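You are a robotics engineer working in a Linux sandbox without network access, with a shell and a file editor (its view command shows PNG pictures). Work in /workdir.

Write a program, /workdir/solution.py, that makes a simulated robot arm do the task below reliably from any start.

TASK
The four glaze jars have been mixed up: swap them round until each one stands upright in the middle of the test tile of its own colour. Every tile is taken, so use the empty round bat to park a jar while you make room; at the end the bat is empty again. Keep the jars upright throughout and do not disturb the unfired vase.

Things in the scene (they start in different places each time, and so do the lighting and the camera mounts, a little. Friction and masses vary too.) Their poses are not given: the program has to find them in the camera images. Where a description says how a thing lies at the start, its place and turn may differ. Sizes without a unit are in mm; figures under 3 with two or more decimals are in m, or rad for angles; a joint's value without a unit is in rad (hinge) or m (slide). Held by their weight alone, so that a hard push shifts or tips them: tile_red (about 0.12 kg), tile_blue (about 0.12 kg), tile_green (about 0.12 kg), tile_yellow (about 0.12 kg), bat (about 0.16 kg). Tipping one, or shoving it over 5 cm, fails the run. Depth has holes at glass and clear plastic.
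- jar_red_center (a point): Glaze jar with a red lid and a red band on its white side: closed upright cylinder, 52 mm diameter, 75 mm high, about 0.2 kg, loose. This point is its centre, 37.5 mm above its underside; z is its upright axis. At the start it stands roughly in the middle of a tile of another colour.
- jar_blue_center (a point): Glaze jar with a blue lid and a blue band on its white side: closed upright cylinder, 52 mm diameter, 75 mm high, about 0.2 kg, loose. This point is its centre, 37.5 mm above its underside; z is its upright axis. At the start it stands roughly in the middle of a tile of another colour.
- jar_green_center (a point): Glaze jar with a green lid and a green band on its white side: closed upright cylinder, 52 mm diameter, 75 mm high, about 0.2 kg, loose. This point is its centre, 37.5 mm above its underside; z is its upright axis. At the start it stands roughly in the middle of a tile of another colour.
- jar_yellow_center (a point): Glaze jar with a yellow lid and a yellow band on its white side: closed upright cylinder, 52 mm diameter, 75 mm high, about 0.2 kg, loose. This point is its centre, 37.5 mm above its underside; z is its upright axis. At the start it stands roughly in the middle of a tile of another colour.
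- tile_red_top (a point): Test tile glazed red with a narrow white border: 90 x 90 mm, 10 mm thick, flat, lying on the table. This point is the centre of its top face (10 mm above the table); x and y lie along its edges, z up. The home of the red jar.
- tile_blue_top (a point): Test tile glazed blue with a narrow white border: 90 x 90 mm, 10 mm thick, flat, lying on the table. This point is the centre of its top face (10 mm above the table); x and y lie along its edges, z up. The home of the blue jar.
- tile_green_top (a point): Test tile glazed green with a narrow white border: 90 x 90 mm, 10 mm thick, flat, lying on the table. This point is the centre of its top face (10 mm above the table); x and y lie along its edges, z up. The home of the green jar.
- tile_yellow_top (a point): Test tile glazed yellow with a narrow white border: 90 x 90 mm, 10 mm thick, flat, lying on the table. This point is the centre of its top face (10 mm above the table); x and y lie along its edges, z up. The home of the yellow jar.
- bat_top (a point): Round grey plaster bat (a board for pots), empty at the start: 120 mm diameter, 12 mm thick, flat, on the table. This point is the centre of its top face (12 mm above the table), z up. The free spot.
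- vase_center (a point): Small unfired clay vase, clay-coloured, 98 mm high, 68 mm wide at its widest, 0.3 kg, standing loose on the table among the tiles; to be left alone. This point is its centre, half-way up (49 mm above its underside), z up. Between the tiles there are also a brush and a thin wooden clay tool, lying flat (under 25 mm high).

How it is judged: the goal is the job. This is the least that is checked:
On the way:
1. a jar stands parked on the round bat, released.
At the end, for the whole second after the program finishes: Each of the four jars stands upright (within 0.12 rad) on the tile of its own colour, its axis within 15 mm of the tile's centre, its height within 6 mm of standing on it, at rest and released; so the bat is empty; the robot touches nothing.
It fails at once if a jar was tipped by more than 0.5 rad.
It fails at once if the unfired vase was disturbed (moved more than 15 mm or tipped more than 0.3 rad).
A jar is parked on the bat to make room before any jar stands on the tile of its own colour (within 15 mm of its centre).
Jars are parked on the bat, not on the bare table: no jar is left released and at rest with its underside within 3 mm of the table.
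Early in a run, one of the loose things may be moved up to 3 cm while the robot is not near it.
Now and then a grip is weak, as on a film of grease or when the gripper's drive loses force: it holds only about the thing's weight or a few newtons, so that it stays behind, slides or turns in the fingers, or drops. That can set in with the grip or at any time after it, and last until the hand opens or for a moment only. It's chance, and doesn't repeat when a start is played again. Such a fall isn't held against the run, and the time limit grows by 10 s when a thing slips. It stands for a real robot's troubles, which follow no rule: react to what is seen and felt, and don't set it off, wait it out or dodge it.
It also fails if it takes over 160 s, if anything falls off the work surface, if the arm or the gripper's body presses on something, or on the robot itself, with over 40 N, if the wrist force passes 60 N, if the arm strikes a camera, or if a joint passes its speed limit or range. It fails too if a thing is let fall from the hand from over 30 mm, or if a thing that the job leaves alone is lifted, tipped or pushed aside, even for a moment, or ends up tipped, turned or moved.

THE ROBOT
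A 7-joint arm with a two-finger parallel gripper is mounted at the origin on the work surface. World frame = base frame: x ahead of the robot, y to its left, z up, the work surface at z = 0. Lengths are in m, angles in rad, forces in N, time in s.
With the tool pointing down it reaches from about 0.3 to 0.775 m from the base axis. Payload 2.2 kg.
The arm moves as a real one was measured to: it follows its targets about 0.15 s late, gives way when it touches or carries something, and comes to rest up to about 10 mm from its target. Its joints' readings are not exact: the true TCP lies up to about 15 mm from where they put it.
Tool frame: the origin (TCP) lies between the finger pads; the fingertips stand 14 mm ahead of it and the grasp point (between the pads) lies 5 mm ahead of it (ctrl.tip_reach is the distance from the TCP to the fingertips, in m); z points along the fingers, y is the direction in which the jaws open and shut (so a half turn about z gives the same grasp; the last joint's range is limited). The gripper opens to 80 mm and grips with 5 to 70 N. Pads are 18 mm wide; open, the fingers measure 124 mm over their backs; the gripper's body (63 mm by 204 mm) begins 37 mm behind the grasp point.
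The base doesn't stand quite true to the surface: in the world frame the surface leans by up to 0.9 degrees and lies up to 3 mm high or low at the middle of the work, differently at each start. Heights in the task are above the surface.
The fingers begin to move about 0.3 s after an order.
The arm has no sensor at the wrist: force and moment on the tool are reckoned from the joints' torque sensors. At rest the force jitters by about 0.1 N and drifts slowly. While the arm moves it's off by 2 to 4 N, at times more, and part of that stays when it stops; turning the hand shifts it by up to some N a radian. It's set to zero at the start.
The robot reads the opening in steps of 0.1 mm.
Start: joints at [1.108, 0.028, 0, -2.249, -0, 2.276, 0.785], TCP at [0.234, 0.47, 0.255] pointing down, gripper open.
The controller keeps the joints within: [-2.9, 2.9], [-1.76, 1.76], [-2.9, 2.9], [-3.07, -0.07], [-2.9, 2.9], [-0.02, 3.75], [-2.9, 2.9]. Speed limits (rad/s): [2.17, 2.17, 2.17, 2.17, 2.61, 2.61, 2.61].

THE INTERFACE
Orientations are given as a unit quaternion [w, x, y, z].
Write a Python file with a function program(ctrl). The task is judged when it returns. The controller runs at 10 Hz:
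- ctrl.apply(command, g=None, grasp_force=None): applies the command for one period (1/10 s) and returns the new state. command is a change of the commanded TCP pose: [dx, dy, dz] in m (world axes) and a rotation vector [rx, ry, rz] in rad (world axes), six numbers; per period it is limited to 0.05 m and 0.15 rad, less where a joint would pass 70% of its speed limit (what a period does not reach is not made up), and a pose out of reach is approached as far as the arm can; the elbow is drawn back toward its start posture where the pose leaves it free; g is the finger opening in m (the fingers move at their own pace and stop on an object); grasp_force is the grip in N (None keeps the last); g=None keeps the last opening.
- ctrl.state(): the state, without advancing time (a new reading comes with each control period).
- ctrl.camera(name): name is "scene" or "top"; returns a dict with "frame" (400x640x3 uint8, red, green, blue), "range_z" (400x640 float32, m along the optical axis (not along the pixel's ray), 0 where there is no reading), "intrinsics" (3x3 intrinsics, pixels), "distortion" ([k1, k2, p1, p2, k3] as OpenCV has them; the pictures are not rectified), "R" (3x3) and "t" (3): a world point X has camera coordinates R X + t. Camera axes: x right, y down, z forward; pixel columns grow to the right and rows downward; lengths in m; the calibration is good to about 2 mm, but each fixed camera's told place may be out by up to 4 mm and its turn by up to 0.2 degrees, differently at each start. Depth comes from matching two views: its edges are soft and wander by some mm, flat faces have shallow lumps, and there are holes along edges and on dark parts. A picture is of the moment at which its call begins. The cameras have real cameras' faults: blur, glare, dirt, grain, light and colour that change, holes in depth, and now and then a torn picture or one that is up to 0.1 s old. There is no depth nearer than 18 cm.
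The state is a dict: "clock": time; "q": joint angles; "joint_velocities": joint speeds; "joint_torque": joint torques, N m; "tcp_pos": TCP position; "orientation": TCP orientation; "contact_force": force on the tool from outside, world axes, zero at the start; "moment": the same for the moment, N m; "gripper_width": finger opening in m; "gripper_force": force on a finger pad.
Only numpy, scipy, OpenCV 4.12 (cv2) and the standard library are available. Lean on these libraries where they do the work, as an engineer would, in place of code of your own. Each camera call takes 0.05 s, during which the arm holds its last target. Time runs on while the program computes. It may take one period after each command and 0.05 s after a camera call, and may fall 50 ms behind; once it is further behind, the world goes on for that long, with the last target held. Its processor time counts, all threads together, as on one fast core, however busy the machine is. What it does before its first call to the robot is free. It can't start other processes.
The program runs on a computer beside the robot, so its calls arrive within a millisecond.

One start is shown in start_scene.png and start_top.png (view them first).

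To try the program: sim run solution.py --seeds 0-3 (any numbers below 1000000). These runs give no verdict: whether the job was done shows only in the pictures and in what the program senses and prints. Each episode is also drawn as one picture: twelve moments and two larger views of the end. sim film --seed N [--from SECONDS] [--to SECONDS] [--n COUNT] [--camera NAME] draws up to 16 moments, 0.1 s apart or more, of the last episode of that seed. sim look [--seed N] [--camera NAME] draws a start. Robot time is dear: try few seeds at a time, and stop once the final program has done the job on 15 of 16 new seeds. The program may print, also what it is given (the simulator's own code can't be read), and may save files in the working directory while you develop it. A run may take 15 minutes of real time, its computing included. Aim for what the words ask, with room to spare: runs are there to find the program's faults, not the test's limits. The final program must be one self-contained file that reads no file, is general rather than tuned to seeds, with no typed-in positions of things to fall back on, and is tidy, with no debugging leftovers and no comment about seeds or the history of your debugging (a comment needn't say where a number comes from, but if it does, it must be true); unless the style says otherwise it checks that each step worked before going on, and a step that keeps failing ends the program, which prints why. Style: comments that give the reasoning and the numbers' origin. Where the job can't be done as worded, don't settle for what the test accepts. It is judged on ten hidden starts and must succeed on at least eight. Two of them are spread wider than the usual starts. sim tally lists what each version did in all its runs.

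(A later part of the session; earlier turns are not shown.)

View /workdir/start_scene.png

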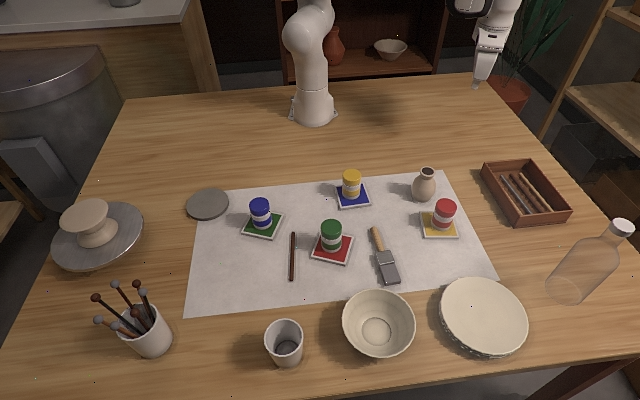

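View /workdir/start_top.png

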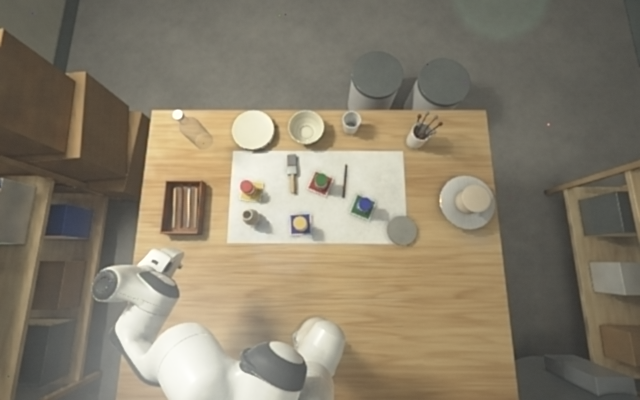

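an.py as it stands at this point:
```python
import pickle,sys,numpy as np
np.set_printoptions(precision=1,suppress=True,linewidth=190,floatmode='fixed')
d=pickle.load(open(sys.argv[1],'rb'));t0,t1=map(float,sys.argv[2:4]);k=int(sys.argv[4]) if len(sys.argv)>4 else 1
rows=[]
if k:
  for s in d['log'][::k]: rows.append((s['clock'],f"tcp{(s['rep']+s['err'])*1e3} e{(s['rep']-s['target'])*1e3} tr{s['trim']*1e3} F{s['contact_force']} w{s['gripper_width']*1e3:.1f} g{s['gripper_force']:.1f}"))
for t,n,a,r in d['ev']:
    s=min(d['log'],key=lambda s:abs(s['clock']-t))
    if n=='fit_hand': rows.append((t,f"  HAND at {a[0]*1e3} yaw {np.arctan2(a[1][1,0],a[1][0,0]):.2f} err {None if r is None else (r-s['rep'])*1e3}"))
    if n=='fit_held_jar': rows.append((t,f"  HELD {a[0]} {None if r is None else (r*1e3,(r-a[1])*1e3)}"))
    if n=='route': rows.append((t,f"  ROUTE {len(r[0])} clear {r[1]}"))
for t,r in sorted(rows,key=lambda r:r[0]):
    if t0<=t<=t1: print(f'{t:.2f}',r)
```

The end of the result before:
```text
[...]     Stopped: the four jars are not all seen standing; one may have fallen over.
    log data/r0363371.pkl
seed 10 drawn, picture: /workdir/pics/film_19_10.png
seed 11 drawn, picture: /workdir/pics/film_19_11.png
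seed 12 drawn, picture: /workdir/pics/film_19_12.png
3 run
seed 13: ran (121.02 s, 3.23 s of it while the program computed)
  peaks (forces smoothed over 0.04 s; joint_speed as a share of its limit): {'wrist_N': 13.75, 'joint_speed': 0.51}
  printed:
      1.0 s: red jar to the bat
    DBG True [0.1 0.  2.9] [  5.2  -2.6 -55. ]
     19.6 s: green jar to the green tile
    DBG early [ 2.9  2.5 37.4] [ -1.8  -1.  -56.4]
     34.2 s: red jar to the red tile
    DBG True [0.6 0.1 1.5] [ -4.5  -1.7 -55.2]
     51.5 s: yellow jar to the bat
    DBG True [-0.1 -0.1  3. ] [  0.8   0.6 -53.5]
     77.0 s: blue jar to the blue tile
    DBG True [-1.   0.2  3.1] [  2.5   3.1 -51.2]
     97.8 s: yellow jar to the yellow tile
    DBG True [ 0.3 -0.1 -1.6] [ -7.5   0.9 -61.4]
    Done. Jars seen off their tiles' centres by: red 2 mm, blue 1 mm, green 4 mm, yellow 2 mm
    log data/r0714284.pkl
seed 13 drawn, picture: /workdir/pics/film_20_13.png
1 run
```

```bash
cd /workdir; python3 an.py data/r0363371.pkl 61 68; python3 an.py data/r0714284.pkl 26 31.5; sim film --seed 12 --from 62.5 --to 67 --n 16; sim tally | tail -4
```

View /workdir/pics/film_19_12.png

```text
61.03 tcp[576.1 367.7 107.5] e[1.4 0.7 0.5] tr[ 6.4  6.0 -1.7] F[-1.7  0.9  0.4] w80.0 g0.0
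61.13 tcp[576.8 368.4 107.4] e[2.1 1.3 0.4] tr[ 6.1  5.8 -1.8] F[-1.4  0.7  0.6] w80.0 g0.0
61.23 tcp[576.8 368.6 107.1] e[2.1 1.5 0.1] tr[ 5.5  5.5 -1.9] F[-1.5  0.5  0.7] w80.0 g0.0
61.33 tcp[576.8 368.6 106.9] e[ 2.0  1.5 -0.1] tr[ 5.0  5.1 -1.9] F[-1.4  0.5  0.6] w80.0 g0.0
61.43 tcp[576.7 368.5 106.9] e[ 2.0  1.5 -0.2] tr[ 4.5  4.8 -1.9] F[-1.3  0.6  0.6] w80.0 g0.0
61.53 tcp[576.7 368.5 106.8] e[ 2.0  1.5 -0.2] tr[ 4.0  4.4 -1.9] F[-1.1  0.5  0.5] w80.0 g0.0
61.63 tcp[576.7 368.5 106.8] e[ 2.0  1.4 -0.2] tr[ 3.5  4.0 -1.8] F[-1.0  0.5  0.4] w80.0 g0.0
61.73 tcp[576.7 368.5 106.8] e[ 2.0  1.4 -0.3] tr[ 3.0  3.6 -1.7] F[-1.0  0.3  0.4] w80.0 g0.0
61.83 tcp[576.7 368.4 106.7] e[2.0 1.4 5.6] tr[ 2.5  3.3 -1.7] F[-0.9  0.3  0.7] w80.0 g0.0
61.93 tcp[575.8 367.9 104.7] e[1.1 0.8 9.7] tr[ 2.0  2.9 -1.7] F[-0.7  0.8  1.8] w80.0 g0.0
62.03 tcp[574.0 366.7  99.4] e[-0.7 -0.4 10.3] tr[ 1.7  2.7 -1.7] F[-0.7  1.5  1.8] w80.0 g0.0
62.13 tcp[573.0 366.0  92.4] e[-1.7 -1.0  9.4] tr[ 1.9  2.8 -1.7] F[-0.7  1.1  0.7] w80.0 g0.0
62.23 tcp[572.5 365.7  85.5] e[-2.2 -1.4  8.4] tr[ 2.3  3.1 -1.7] F[-1.2  1.4  1.4] w80.0 g0.0
62.33 tcp[572.1 365.4  79.2] e[-2.6 -1.6  8.2] tr[ 2.9  3.4 -1.7] F[0.0 1.5 1.8] w80.0 g0.0
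62.43 tcp[571.8 365.2  73.6] e[-2.9 -1.9  8.5] tr[ 3.5  3.8 -1.7] F[-0.4  1.8  0.9] w80.0 g0.0
62.53 tcp[571.6 365.1  68.2] e[-3.1 -2.0  3.2] tr[ 4.2  4.3 -1.7] F[0.4 2.2 0.6] w80.0 g0.0
62.63 tcp[572.3 365.4  64.7] e[-2.4 -1.6 -0.3] tr[ 5.0  4.8 -1.7] F[-0.1  2.1  1.0] w80.0 g0.0
62.73 tcp[573.7 366.3  64.5] e[-1.0 -0.7 -0.5] tr[ 5.6  5.2 -1.7] F[-0.4  0.6  0.1] w80.0 g0.0
62.83 tcp[575.1 367.3  65.7] e[0.4 0.2 0.7] tr[ 5.8  5.4 -1.7] F[-0.9  0.8 -0.0] w80.0 g0.0
62.93 tcp[575.7 367.8  66.4] e[1.0 0.7 1.3] tr[ 5.8  5.3 -1.8] F[-1.4  0.9 -0.3] w80.0 g0.0
63.03 tcp[575.7 367.8  66.2] e[0.9 0.8 1.1] tr[ 5.5  5.1 -2.2] F[-1.8  1.1 -0.5] w80.0 g0.0
63.13 tcp[575.5 367.7  65.6] e[0.8 0.6 0.6] tr[ 5.3  5.0 -2.5] F[-1.8  1.3 -0.2] w80.0 g0.0
63.23 tcp[575.3 367.5  65.1] e[0.6 0.5 0.1] tr[ 5.3  5.0 -2.5] F[-1.4  1.0  0.2] w80.0 g0.0
63.33 tcp[575.3 367.5  64.9] e[ 0.6  0.4 -0.1] tr[ 5.3  5.0 -2.5] F[-1.5  1.1  0.5] w80.0 g0.0
63.43 tcp[575.3 367.5  64.9] e[ 0.6  0.4 -0.1] tr[ 5.3  5.0 -2.5] F[-1.4  0.9  0.6] w73.9 g0.0
63.53 tcp[575.3 367.5  64.9] e[ 0.6  0.4 -0.1] tr[ 5.3  5.0 -2.5] F[-1.4  0.9  0.6] w64.3 g0.0
63.63 tcp[575.3 367.6  65.0] e[ 0.6  0.5 -0.1] tr[ 5.3  5.0 -2.5] F[-1.3  1.0  0.4] w54.4 g0.1
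63.73 tcp[575.3 367.6  64.9] e[ 0.6  0.6 -0.1] tr[ 5.3  5.0 -2.5] F[-1.9  0.6  1.5] w51.6 g39.7
63.83 tcp[575.3 367.6  64.9] e[ 0.6  0.6 -0.1] tr[ 5.3  5.0 -2.5] F[-0.2  2.2  1.1] w51.3 g40.0
63.93 tcp[575.4 367.6  65.0] e[ 0.7  0.6 -0.2] tr[ 5.3  5.0 -2.5] F[-1.1  0.7  0.9] w51.7 g14.6
64.03 tcp[575.5 367.6  64.9] e[ 0.7  0.5 -1.2] tr[ 5.1  4.8 -2.4] F[-1.2  0.8  0.9] w51.7 g14.4
64.13 tcp[575.5 367.6  65.0] e[ 0.7  0.5 -3.7] tr[ 4.9  4.7 -2.4] F[-1.3  0.7  0.9] w51.7 g14.4
64.23 tcp[575.6 367.7  65.1] e[ 0.8  0.5 -7.8] tr[ 4.7  4.5 -2.2] F[-1.0  0.8 -0.9] w51.7 g14.4
64.33 tcp[576.4 368.2  66.0] e[  1.5   1.0 -12.6] tr[ 4.5  4.4 -1.6] F[-1.7  0.2 -1.6] w51.7 g14.4
64.43 tcp[578.4 369.6  68.5] e[  3.4   2.3 -16.5] tr[ 4.1  4.1 -0.4] F[-1.1  0.2 -2.1] w51.7 g14.4
64.53 tcp[580.6 371.1  73.5] e[  5.5   3.7 -17.8] tr[3.2 3.5 1.4] F[-1.6  0.7 -2.7] w51.7 g14.4
64.63 tcp[582.7 372.5  81.4] e[  7.5   5.0 -15.7] tr[1.8 2.6 3.4] F[-1.7  1.0 -3.1] w51.7 g14.4
64.73 tcp[583.7 373.2  90.3] e[  8.4   5.6 -11.0] tr[-0.1  1.3  5.1] F[-0.9  1.2 -2.8] w51.7 g14.4
64.83 tcp[583.0 372.7  98.0] e[ 7.7  5.1 -5.8] tr[-2.2 -0.2  6.1] F[ 0.0  1.8 -1.5] w51.5 g14.4
64.93 tcp[581.3 371.8 103.2] e[ 6.0  4.2 -1.6] tr[-4.2 -1.5  6.4] F[-0.6  1.8 -0.9] w51.1 g14.4
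65.03 tcp[579.0 370.5 105.8] e[3.7 2.9 0.9] tr[-5.7 -2.5  6.2] F[-0.5  1.5 -0.2] w42.6 g0.5
65.13 tcp[577.8 370.0 109.2] e[2.5 2.4 4.3] tr[-6.6 -3.2  5.9] F[-0.1  2.5  4.9] w22.7 g4.6
65.23 tcp[576.3 368.5 112.8] e[1.0 0.8 7.9] tr[-6.6 -3.2  5.9] F[-0.3  1.4  4.9] w11.0 g31.9
65.33 tcp[574.8 366.3 113.7] e[-0.5 -1.3  8.8] tr[-6.6 -3.2  5.9] F[-0.5  1.8  6.2] w9.7 g31.5
65.43 tcp[574.5 366.4 114.0] e[-0.9 -1.3  9.1] tr[-6.6 -3.2  5.9] F[0.7 2.3 7.3] w16.0 g3.2
65.53 tcp[574.2 367.0 114.3] e[-1.1 -0.7  9.4] tr[-6.6 -3.2  5.9] F[0.6 1.8 6.9] w25.5 g3.1
65.63 tcp[574.1 367.1 114.4] e[-1.2 -0.6  9.5] tr[-6.6 -3.2  5.9] F[0.3 1.4 6.8] w35.5 g3.1
65.73 tcp[574.1 366.7 114.2] e[-1.2 -1.0  9.3] tr[-6.6 -3.2  5.9] F[0.2 1.4 7.0] w45.4 g3.0
65.83 tcp[573.8 366.0 113.6] e[-1.5 -1.6  8.7] tr[-6.6 -3.2  5.9] F[-0.6  1.1  6.5] w55.4 g2.7
65.93 tcp[573.1 365.3 112.5] e[-2.2 -2.3  7.6] tr[-6.6 -3.2  5.9] F[-0.9  0.6  5.5] w65.4 g1.9
66.03 tcp[571.9 364.5 111.1] e[-3.4 -3.2  6.2] tr[-6.6 -3.2  5.9] F[-0.5  1.0  3.3] w75.4 g0.8
66.13 tcp[570.7 363.8 109.8] e[-4.6 -3.8  4.9] tr[-6.6 -3.2  5.9] F[-0.7  0.5  2.6] w79.5 g0.9
66.23 tcp[570.6 363.7 109.6] e[-4.8 -3.9  4.7] tr[-6.6 -3.2  5.9] F[-0.4  0.9  2.6] w80.0 g0.8
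66.33 tcp[570.6 363.7 109.6] e[-4.7 -4.0  4.7] tr[-6.6 -3.2  5.9] F[-0.3  0.9  2.4] w80.0 g0.8
66.43 tcp[570.6 363.7 109.6] e[-4.7 -4.0  4.6] tr[-6.6 -3.2  5.9] F[-0.4  0.7  2.3] w80.0 g0.8
66.53 tcp[570.6 363.7 109.6] e[-4.8 -3.9  3.7] tr[-5.4 -2.2  4.7] F[-0.5  0.8  2.3] w80.0 g0.8
66.63 tcp[570.5 363.7 109.6] e[-4.8 -3.9  1.7] tr[-4.2 -1.3  3.5] F[-0.4  0.8  2.3] w80.0 g0.8
66.73 tcp[570.5 363.9 109.7] e[-4.8 -3.7 -1.2] tr[-3.0 -0.3  2.5] F[-0.6  0.6  2.2] w80.0 g0.8
66.83 tcp[571.1 364.6 110.5] e[-4.2 -3.0 -3.5] tr[-1.8  0.6  1.8] F[-1.1  1.3  0.5] w80.0 g0.1
66.93 tcp[572.4 365.9 112.3] e[-2.9 -1.7 -4.7] tr[-0.8  1.4  1.5] F[-1.8  0.1 -0.1] w80.0 g0.1
67.03 tcp[574.2 367.3 114.6] e[-1.1 -0.3 -4.4] tr[-0.1  1.8  1.6] F[-2.1 -0.2 -0.5] w80.0 g0.1
67.13 tcp[575.7 368.3 116.6] e[ 0.4  0.7 -3.3] tr[0.2 1.9 1.8] F[-1.4 -0.5 -0.3] w80.0 g0.1
67.23 tcp[576.5 368.7 117.9] e[ 1.2  1.0 -2.1] tr[0.1 1.7 2.1] F[-1.8  0.1 -0.2] w80.0 g0.1
67.33 tcp[576.8 368.7 118.4] e[ 1.5  1.1 -2.1] tr[-0.2  1.5  2.5] F[-2.2  0.1 -0.6] w80.0 g0.1
67.43 tcp[576.8 368.7 118.5] e[ 1.5  1.1 -6.0] tr[-0.6  1.2  2.9] F[-2.3  0.3 -0.7] w80.0 g0.1
67.53 tcp[577.3 369.0 119.8] e[  2.0   1.4 -14.9] tr[-0.9  0.9  3.3] F[-1.7  0.5 -1.7] w80.0 g0.0
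67.63 tcp[578.3 369.7 125.7] e[  9.2   2.1 -22.4] tr[-1.4  0.6  4.0] F[-0.4  1.3 -2.2] w80.0 g0.0
67.73 tcp[577.6 370.9 137.8] e[ 29.6   3.3 -20.5] tr[-2.2  0.1  5.0] F[ 1.6  0.9 -2.5] w80.0 g0.0
67.83 tcp[568.7 373.4 151.8] e[ 45.1   5.8 -18.2] tr[-3.5 -0.7  5.9] F[2.2 0.2 0.6] w80.0 g0.0
67.93 tcp[548.1 376.5 163.9] e[ 49.2   8.9 -18.1] tr[-6.1 -2.2  6.2] F[ 1.3  1.2 -0.9] w80.0 g0.0
26.02 tcp[444.1 216.6  65.6] e[ 0.8  0.4 -0.1] tr[ 4.5  1.4 -2.7] F[2.8 2.0 1.2] w54.4 g0.0
26.12 tcp[444.1 216.6  65.6] e[ 0.9  0.4 -0.1] tr[ 4.5  1.4 -2.7] F[2.6 1.8 1.7] w51.5 g39.9
26.22 tcp[444.1 216.6  65.6] e[ 0.9  0.4 -0.1] tr[ 4.5  1.4 -2.7] F[2.7 1.9 1.7] w51.5 g39.9
26.32 tcp[444.1 216.6  65.6] e[ 0.9  0.4 -0.2] tr[ 4.5  1.4 -2.7] F[2.6 1.9 1.7] w51.5 g39.9
26.42 tcp[444.1 216.6  65.6] e[ 0.8  0.4 -1.2] tr[ 4.3  1.3 -2.7] F[2.6 1.8 1.7] w51.5 g39.9
26.52 tcp[444.1 216.6  65.6] e[ 0.8  0.3 -3.7] tr[ 4.1  1.3 -2.6] F[2.6 1.9 1.8] w51.5 g39.9
26.62 tcp[444.2 216.6  65.6] e[ 0.7  0.3 -7.9] tr[ 3.9  1.2 -2.4] F[2.4 1.7 1.7] w51.5 g39.9
26.72 tcp[444.3 216.7  65.8] e[  0.8   0.3 -13.3] tr[ 3.6  1.1 -1.8] F[ 2.4  1.9 -1.2] w51.5 g39.9
26.82 tcp[445.5 217.3  67.0] e[  1.7   0.9 -18.3] tr[ 3.4  1.0 -0.4] F[ 2.0  1.9 -2.6] w51.5 g39.9
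26.92 tcp[447.8 218.4  71.6] e[  4.0   1.9 -20.0] tr[2.9 0.7 1.9] F[ 2.9  2.0 -3.8] w51.5 g39.9
27.02 tcp[450.7 219.7  79.5] e[  6.7   3.2 -17.7] tr[1.9 0.2 4.6] F[ 2.0  1.5 -3.0] w51.5 g39.9
27.12 tcp[452.0 220.4  88.6] e[  7.9   3.8 -12.6] tr[ 0.2 -0.6  6.8] F[ 3.3  2.9 -2.4] w51.5 g39.9
27.22 tcp[451.4 220.1  97.1] e[ 7.3  3.5 -6.7] tr[-1.9 -1.6  8.2] F[ 3.9  1.8 -3.4] w51.5 g39.9
27.32 tcp[449.1 218.9 103.1] e[ 4.9  2.4 -1.7] tr[-3.7 -2.5  8.8] F[ 3.3  2.2 -3.3] w51.5 g39.9
27.42 tcp[446.2 217.5 106.0] e[2.0 1.0 1.2] tr[-4.9 -3.1  8.6] F[ 4.1  2.4 -2.5] w51.5 g39.9
27.52 tcp[443.6 216.3 106.5] e[-0.6 -0.3  1.7] tr[-5.4 -3.3  8.2] F[ 3.6  3.1 -1.5] w51.5 g39.9
27.62 tcp[441.9 215.5 105.8] e[-2.2 -1.1  1.0] tr[-5.3 -3.2  7.8] F[ 3.8  3.0 -1.4] w51.5 g39.9
27.72 tcp[441.4 215.2 105.4] e[-2.8 -1.4  0.5] tr[-4.8 -3.0  7.5] F[ 3.9  2.7 -0.6] w51.5 g39.9
27.97   HAND at [441.4 215.1 105.4] yaw -0.41 err [-6.8 -2.4  3.2]
27.97   HELD green (array([440.9, 214.8,  48.5]), array([-0.9, -0.6,  0.5]))
28.02   ROUTE 13 clear True
28.12 tcp[442.6 215.8 104.9] e[-3.0 -1.2  0.5] tr[-4.1 -2.6  7.4] F[ 3.9  2.9 -0.3] w51.5 g39.9
28.22 tcp[442.7 215.7 104.9] e[-4.9  0.9  0.5] tr[-3.4 -2.2  7.2] F[ 3.9  3.0 -0.4] w51.5 g39.9
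28.32 tcp[443.1 214.8 104.9] e[-9.3  5.4  0.5] tr[-2.6 -1.9  7.1] F[ 3.0  3.0 -0.8] w51.5 g39.9
28.42 tcp[445.4 211.6 105.4] e[-14.6  12.0   1.0] tr[-1.8 -1.6  7.0] F[ 1.0  2.6 -2.3] w51.5 g39.9
28.52 tcp[451.3 204.9 107.1] e[-17.3  19.7   2.7] tr[-0.6 -1.5  6.7] F[ 1.4  4.2 -2.6] w51.5 g39.9
28.62 tcp[460.2 192.3 109.3] e[-16.8  24.7   5.0] tr[ 0.6 -1.6  6.1] F[ 2.5  3.6 -2.0] w51.5 g39.9
28.72 tcp[470.0 174.4 110.8] e[-15.5  24.5   6.5] tr[ 1.6 -1.6  4.8] F[ 2.5  1.8 -2.0] w51.5 g39.9
28.82 tcp[479.7 154.5 110.7] e[-15.4  21.3   6.3] tr[ 2.3 -1.1  3.2] F[ 1.3  3.8 -2.6] w51.5 g39.9
28.92 tcp[489.4 135.8 109.4] e[-15.3  16.5   5.1] tr[ 2.7 -0.0  1.6] F[ 1.9  1.8 -2.3] w51.5 g39.9
29.02 tcp[499.2 120.6 107.7] e[-13.3  11.0   3.4] tr[2.9 1.4 0.4] F[ 2.4  1.1 -2.1] w51.5 g39.9
29.12 tcp[508.0 110.3 106.0] e[-9.1  6.4  1.6] tr[ 3.1  2.8 -0.5] F[ 0.9  0.9 -1.6] w51.5 g39.9
29.22 tcp[514.6 105.4 104.3] e[-4.3  3.7 -0.1] tr[ 3.3  3.9 -0.9] F[ 0.9  2.3 -2.1] w51.5 g39.9
29.32 tcp[518.4 104.4 102.8] e[-0.7  2.9 -1.6] tr[ 3.3  4.2 -0.9] F[ 1.1  1.1 -3.0] w51.5 g39.9
29.42 tcp[519.7 105.4 102.0] e[ 0.6  4.0 -2.4] tr[ 3.2  3.8 -0.5] F[ 1.5  1.6 -3.2] w51.5 g39.9
29.52 tcp[520.5 106.5 102.4] e[ 1.4  5.0 -1.9] tr[3.0 2.9 0.1] F[ 1.7  1.5 -0.8] w55.2 g0.0
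29.62 tcp[521.9 106.7 103.6] e[ 2.8  5.3 -0.8] tr[2.7 1.6 0.6] F[ 2.3  1.4 -1.2] w55.9 g0.0
29.72 tcp[521.9 105.8 103.6] e[ 2.8  4.4 -0.8] tr[2.0 0.3 0.8] F[ 2.1  2.3 -1.3] w50.4 g40.1
29.82 tcp[522.0 105.0 103.5] e[ 2.9  3.6 -0.8] tr[ 1.3 -0.8  1.0] F[1.8 2.8 0.0] w50.3 g40.0
30.08   HAND at [522.2 103.9 103.5] yaw 0.19 err [-8.4  0.5  3.9]
30.08   HELD green None
30.24 tcp[520.6 106.6 104.2] e[3.0 5.2 3.2] tr[ 0.6 -1.7  1.2] F[1.9 2.9 0.7] w50.3 g40.0
30.34 tcp[520.7 105.7 104.1] e[3.1 4.2 7.1] tr[-0.2 -2.3  1.2] F[1.6 4.0 3.8] w50.3 g40.0
30.44 tcp[520.8 104.3 104.0] e[ 3.2  2.8 11.0] tr[-1.0 -3.0  1.2] F[1.7 4.7 7.5] w50.3 g40.0
30.54 tcp[520.7 104.0 103.9] e[ 3.1  2.5 14.9] tr[-1.8 -3.7  1.2] F[2.7 5.1 9.6] w50.3 g40.0
30.64 tcp[520.6 103.9 103.8] e[ 3.0  2.5 18.8] tr[-2.6 -4.3  1.2] F[ 3.8  5.3 11.8] w50.3 g40.0
30.74 tcp[520.5 103.9 103.7] e[ 2.9  2.5 -0.1] tr[-3.3 -5.0  1.2] F[ 4.3  5.7 13.5] w50.3 g40.0
30.84 tcp[520.7 103.4 104.1] e[3.1 1.9 0.3] tr[-3.3 -5.0  1.2] F[2.6 4.5 3.9] w50.3 g40.0
30.94 tcp[520.5 102.1 104.1] e[2.9 0.7 0.3] tr[-3.3 -5.0  1.2] F[2.8 4.0 3.9] w50.3 g40.0
31.04 tcp[520.4 101.6 104.1] e[2.8 0.1 0.3] tr[-3.3 -5.0  1.2] F[2.6 4.0 4.2] w50.3 g40.0
31.14 tcp[519.3 101.0 103.2] e[ 1.7 -0.4 -0.6] tr[-3.3 -5.0  1.2] F[2.6 2.6 0.8] w56.4 g0.0
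31.24 tcp[517.3  99.9 101.7] e[-0.3 -1.5 -2.1] tr[-3.3 -5.0  1.2] F[2.8 1.7 0.2] w65.9 g0.0
31.34 tcp[517.0  99.6 101.4] e[-0.6 -1.8 -2.4] tr[-3.3 -5.0  1.2] F[3.0 1.1 0.5] w75.9 g0.0
31.44 tcp[517.0  99.6 101.4] e[-0.6 -1.8 -2.4] tr[-3.3 -5.0  1.2] F[3.0 1.2 0.4] w79.5 g0.0
picture: /workdir/pics/part_0_12.png
version 5, dev.py: 4 runs, on seeds 3-6; peak wrist force 6 N, highest fall 0 mm, largest shift of a thing to be left alone 0 mm
version 6, dev.py: 3 runs, on seeds 10-12; peak wrist force 7 N, highest fall 6 mm, largest shift of a thing to be left alone 0 mm
version 7, devi.py: 1 runs, on seeds 13; peak wrist force 14 N, highest fall 26 mm, largest shift of a thing to be left alone 0 mm
The program as it stands hasn't run.
```

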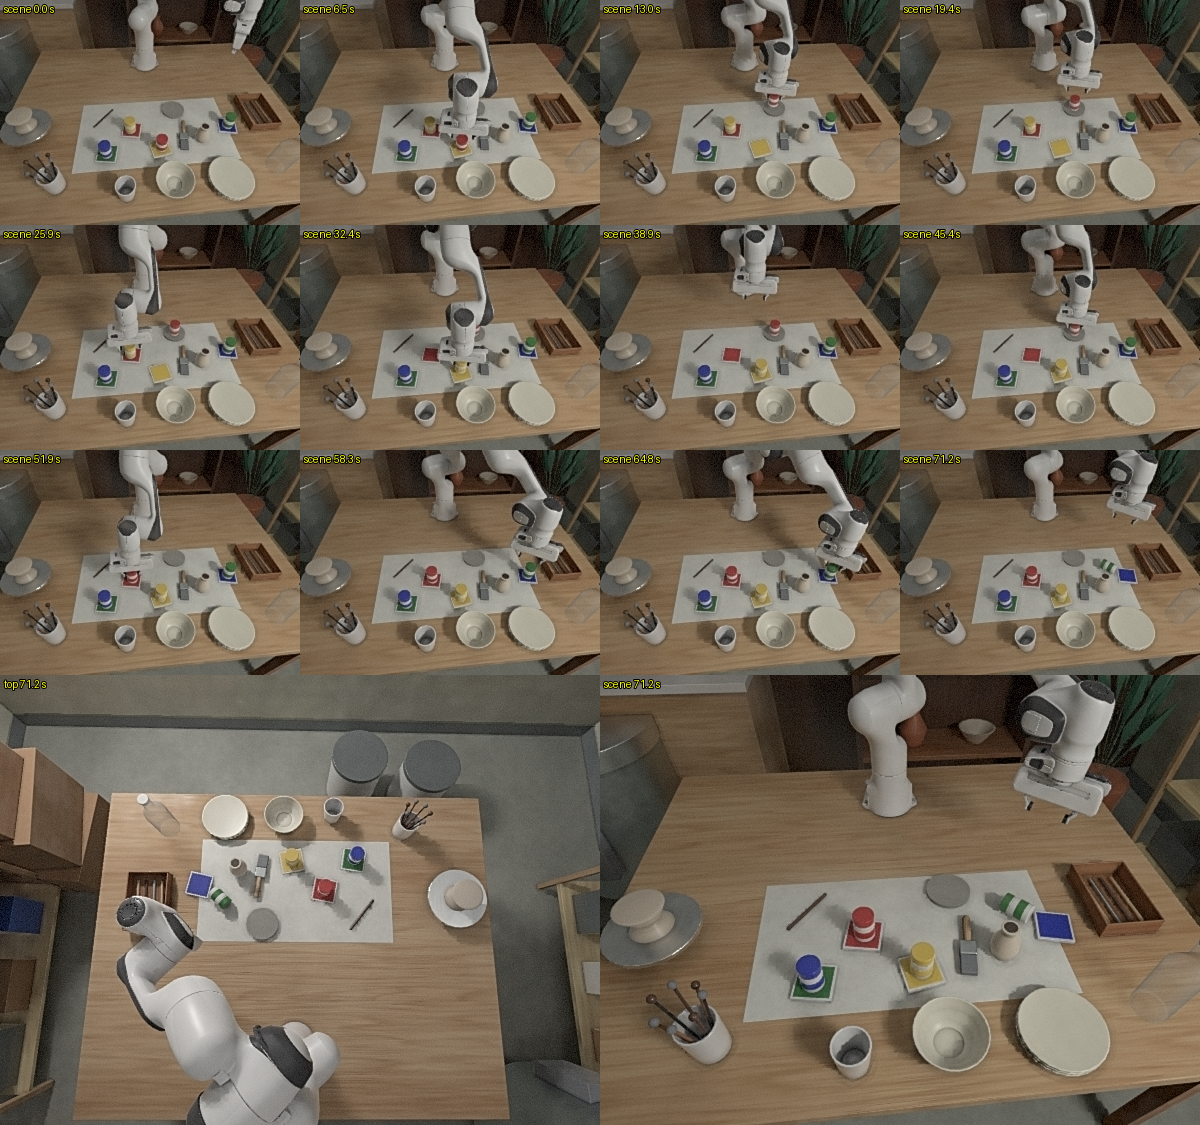

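```bash
cd /workdir; sim film --seed 12 --from 64.5 --to 66 --n 16; python3 -c "
import cv2;im=cv2.imread('pics/part_0_12.png');print(im.shape)"; ls -t pics | head -3
```

```text
picture: /workdir/pics/part_1_12.png
(900, 1200, 3)
part_1_12.png
part_0_12.png
film_20_13.png
```

View /workdir/pics/part_1_12.png

```bash
cd /workdir; python3 an.py data/r0547821.pkl 86.5 90 ; python3 an.py data/r0363371.pkl 56 62 0;  python3 an.py data/r0714284.pkl 0 200 0
```

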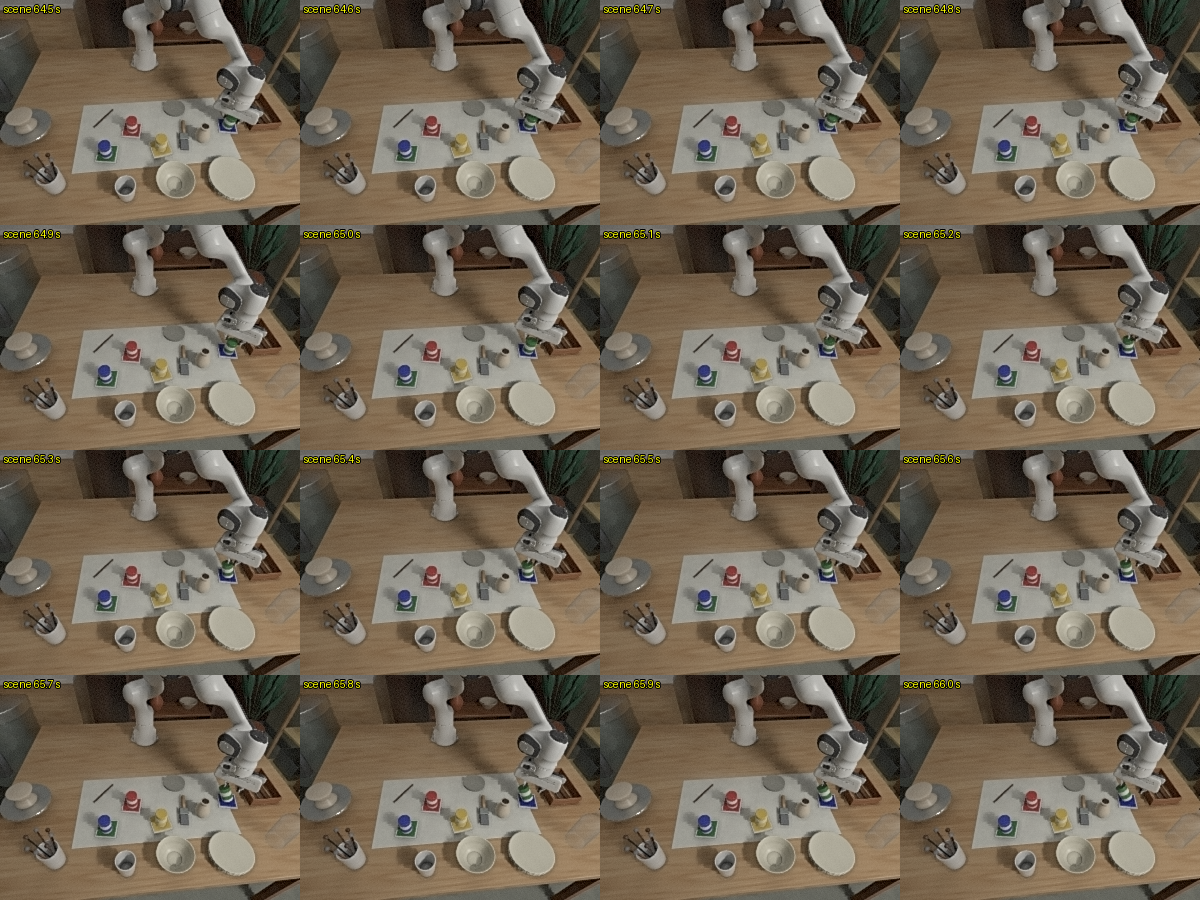

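```text
86.59 tcp[582.0 329.8  67.3] e[2.2 1.3 0.0] tr[ 5.9  4.1 -1.8] F[-2.0  1.4  1.9] w80.0 g0.0
86.69 tcp[582.0 329.8  67.2] e[2.2 1.3 0.0] tr[ 5.4  3.8 -1.8] F[-2.1  1.5  1.8] w80.0 g0.0
86.79 tcp[582.0 329.8  67.2] e[2.2 1.3 0.0] tr[ 4.8  3.5 -1.8] F[-2.0  1.5  1.8] w80.0 g0.0
86.89 tcp[582.0 329.8  67.2] e[2.2 1.2 0.0] tr[ 4.3  3.2 -1.8] F[-2.1  1.4  1.9] w80.0 g0.0
86.99 tcp[582.0 329.8  67.2] e[2.2 1.2 0.0] tr[ 3.7  2.9 -1.8] F[-1.9  1.4  2.0] w80.0 g0.0
87.09 tcp[582.0 329.7  67.2] e[ 2.1  1.2 -0.1] tr[ 3.2  2.6 -1.8] F[-1.8  1.1  1.8] w80.0 g0.0
87.19 tcp[581.7 329.6  66.8] e[ 1.8  1.0 -0.4] tr[ 2.7  2.3 -1.8] F[-1.8  1.1  1.6] w80.0 g0.0
87.29 tcp[581.3 329.3  66.4] e[ 1.4  0.8 -0.8] tr[ 2.2  2.0 -1.7] F[-1.5  1.1  1.5] w80.0 g0.0
87.39 tcp[580.9 329.1  66.1] e[ 1.1  0.6 -1.2] tr[ 2.2  2.0 -1.7] F[-1.1  1.5  1.7] w80.0 g0.0
87.49 tcp[580.8 329.1  65.9] e[ 0.9  0.5 -1.3] tr[ 2.2  2.0 -1.7] F[-0.9  1.4  1.9] w80.0 g0.0
87.59 tcp[580.8 329.1  65.9] e[ 0.9  0.5 -1.3] tr[ 2.2  2.0 -1.7] F[-1.0  1.3  1.7] w73.9 g0.0
87.69 tcp[580.8 329.1  65.9] e[ 0.9  0.6 -1.3] tr[ 2.2  2.0 -1.7] F[-1.0  1.1  1.7] w64.3 g0.0
87.79 tcp[580.8 329.1  65.9] e[ 0.9  0.6 -1.3] tr[ 2.2  2.0 -1.7] F[-0.4  1.5  1.8] w54.4 g0.1
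87.89 tcp[580.8 329.1  65.9] e[ 0.9  0.6 -1.3] tr[ 2.2  2.0 -1.7] F[-1.3  0.8  2.4] w51.6 g39.7
87.99 tcp[580.8 329.1  65.9] e[ 0.9  0.6 -1.3] tr[ 2.2  2.0 -1.7] F[-1.3  0.9  2.5] w51.6 g39.7
88.09 tcp[580.7 329.1  65.8] e[ 0.8  0.5 -1.6] tr[ 2.2  2.0 -1.7] F[-1.4  0.5  1.5] w51.8 g6.8
88.19 tcp[580.7 329.1  65.8] e[ 0.8  0.5 -2.5] tr[ 2.0  1.9 -1.3] F[-1.4  0.5  1.4] w51.8 g6.2
88.29 tcp[580.7 329.1  65.8] e[ 0.7  0.5 -4.9] tr[ 1.8  1.7 -0.9] F[-1.4  0.6  1.3] w51.8 g6.2
88.39 tcp[580.7 329.1  65.8] e[ 0.7  0.4 -8.8] tr[ 1.6  1.6 -0.4] F[-1.4  0.6  0.9] w51.8 g6.2
88.49 tcp[581.1 329.3  66.9] e[  0.9   0.5 -12.9] tr[1.4 1.5 0.5] F[-2.3  0.2 -0.1] w51.8 g6.2
88.59 tcp[582.5 330.1  71.1] e[  2.2   1.2 -14.4] tr[1.1 1.3 1.9] F[-1.9  0.2 -0.8] w51.8 g6.2
88.69 tcp[584.9 331.5  78.1] e[  4.4   2.5 -13.0] tr[0.5 1.0 3.5] F[-2.6  0.5 -1.1] w51.8 g6.2
88.79 tcp[587.0 332.8  86.1] e[  6.4   3.7 -10.3] tr[-0.6  0.3  4.6] F[-0.0  1.1  0.2] w51.8 g6.2
88.89 tcp[587.1 332.9  92.9] e[ 6.4  3.8 -7.3] tr[-2.3 -0.6  5.1] F[-0.9  0.0 -1.6] w51.8 g6.2
88.99 tcp[586.0 332.4  98.4] e[ 5.3  3.2 -4.2] tr[-3.9 -1.6  5.3] F[-0.7  1.7 -1.1] w51.7 g6.2
89.09 tcp[584.4 331.6 102.1] e[ 3.6  2.4 -1.5] tr[-5.3 -2.4  5.3] F[-0.3  1.7 -1.2] w51.7 g6.2
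89.19 tcp[582.4 330.5 103.7] e[ 1.6  1.3 -0.0] tr[-6.2 -3.1  5.1] F[0.4 2.5 0.2] w51.6 g6.2
89.29 tcp[580.6 329.3 103.8] e[-0.2  0.2  0.2] tr[-6.6 -3.4  5.0] F[0.2 1.8 1.0] w51.6 g6.2
89.39 tcp[579.6 328.6 103.8] e[-1.2 -0.5  0.2] tr[-6.5 -3.4  4.9] F[0.3 1.2 0.8] w51.6 g6.2
89.49 tcp[579.2 328.3 103.9] e[-1.6 -0.8  0.2] tr[-6.2 -3.3  4.9] F[0.5 1.5 0.6] w51.6 g6.2
89.75   HAND at [579.1 328.3 103.9] yaw -0.63 err [-12.3  -3.9   1.1]
89.75   HELD red None
89.85 tcp[578.8 326.8 104.6] e[-1.9 -2.4  4.2] tr[-5.8 -3.1  4.9] F[0.6 1.3 1.0] w51.6 g6.2
89.95 tcp[578.4 326.9 104.4] e[-2.3 -2.2  7.9] tr[-5.4 -2.9  4.9] F[0.9 1.3 1.5] w51.6 g6.2
59.73   HAND at [576.4 368.1 145.3] yaw -0.66 err [-2.0 -2.4 -0.5]
4.42   HAND at [517.4 105.6 145.2] yaw -0.29 err [-4.9 -1.1  2.1]
10.38   HAND at [513.7 104.0 105.2] yaw -0.29 err [-8.1 -0.7  4.0]
10.38   HELD red (array([513.4, 104.0,  48.3]), array([ 3.3, -0.4, -1.5]))
10.43   ROUTE 11 clear True
12.99   HAND at [589.4 198.2 106.7] yaw -0.46 err [-7.1 -0.3  3.0]
12.99   HELD red (array([595.3, 195.8,  50.7]), array([ 2.6, -2.2,  3.5]))
21.92   HAND at [441.9 213.4 146.0] yaw -0.42 err [-8.1 -3.0  3.7]
27.97   HAND at [441.4 215.1 105.4] yaw -0.41 err [-6.8 -2.4  3.2]
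27.97   HELD green (array([440.9, 214.8,  48.5]), array([-0.9, -0.6,  0.5]))
28.02   ROUTE 13 clear True
30.08   HAND at [522.2 103.9 103.5] yaw 0.19 err [-8.4  0.5  3.9]
30.08   HELD green None
36.85   HAND at [587.9 197.1 145.7] yaw 0.24 err [-8.8 -0.7  3.0]
42.80   HAND at [588.3 197.0 103.6] yaw 0.24 err [-8.0 -1.4  3.3]
42.80   HELD red (array([587.0, 196.2,  49.3]), array([-1.2,  0.0,  1.5]))
42.85   ROUTE 16 clear True
45.45   HAND at [443.9 217.8 102.1] yaw -0.39 err [-7.8 -3.3  4.1]
45.50   HELD red (array([439.8, 214.3,  47.7]), array([-2.4, -1.4, -0.5]))
55.34   HAND at [ 649.6 -295.5  144.9] yaw 0.36 err [-3.5  6.9  1.6]
61.32   HAND at [ 645.9 -293.7  104.9] yaw 0.37 err [-6.0  6.7  1.9]
61.32   HELD yellow (array([ 645.5, -292.2,   50.6]), array([1.8, 1.8, 2.5]))
61.37   ROUTE 113 clear True
69.22   HAND at [588.5 195.1 102.9] yaw 0.23 err [-9.2 -0.6  4.2]
69.22   HELD yellow (array([585.6, 184.6,  50.2]), array([-0.9, -5.6, -0.5]))
70.87   HAND at [594.7 201.8 104.2] yaw 0.23 err [-7.7 -1.9  2.6]
70.87   HELD yellow (array([597.0, 200.9,  49.1]), array([0.4, 3.9, 1.5]))
80.03   HAND at [568.4 -78.1 145.6] yaw -0.04 err [-5.5  2.9  3.2]
86.03   HAND at [565.7 -79.7 104.0] yaw -0.02 err [-7.1  3.2  4.5]
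86.03   HELD blue (array([565.2, -78.7,  50.5]), array([1.6, 0.5, 1.5]))
86.11   ROUTE 58 clear True
90.97   HAND at [ 649.2 -297.9  100.1] yaw 0.38 err [-6.1  6.6  1.8]
90.97   HELD blue (array([ 652.7, -291.5,   46.2]), array([1.9, 2.4, 3.5]))
101.36   HAND at [594.2 198.1 145.4] yaw 0.24 err [-7.7 -0.4  2.8]
107.11   HAND at [591.7 197.2 104.9] yaw 0.22 err [-7.7 -2.3  2.2]
107.11   HELD yellow (array([585.0, 193.9,  45.2]), array([-6.0, -1.2, -1.5]))
107.17   ROUTE 67 clear True
112.82   HAND at [576.5 -76.1 105.9] yaw -0.04 err [-7.0  2.3  2.5]
112.82   HELD yellow (array([569.6, -70.6,  45.1]), array([-0.6,  2.5, -2.5]))
```

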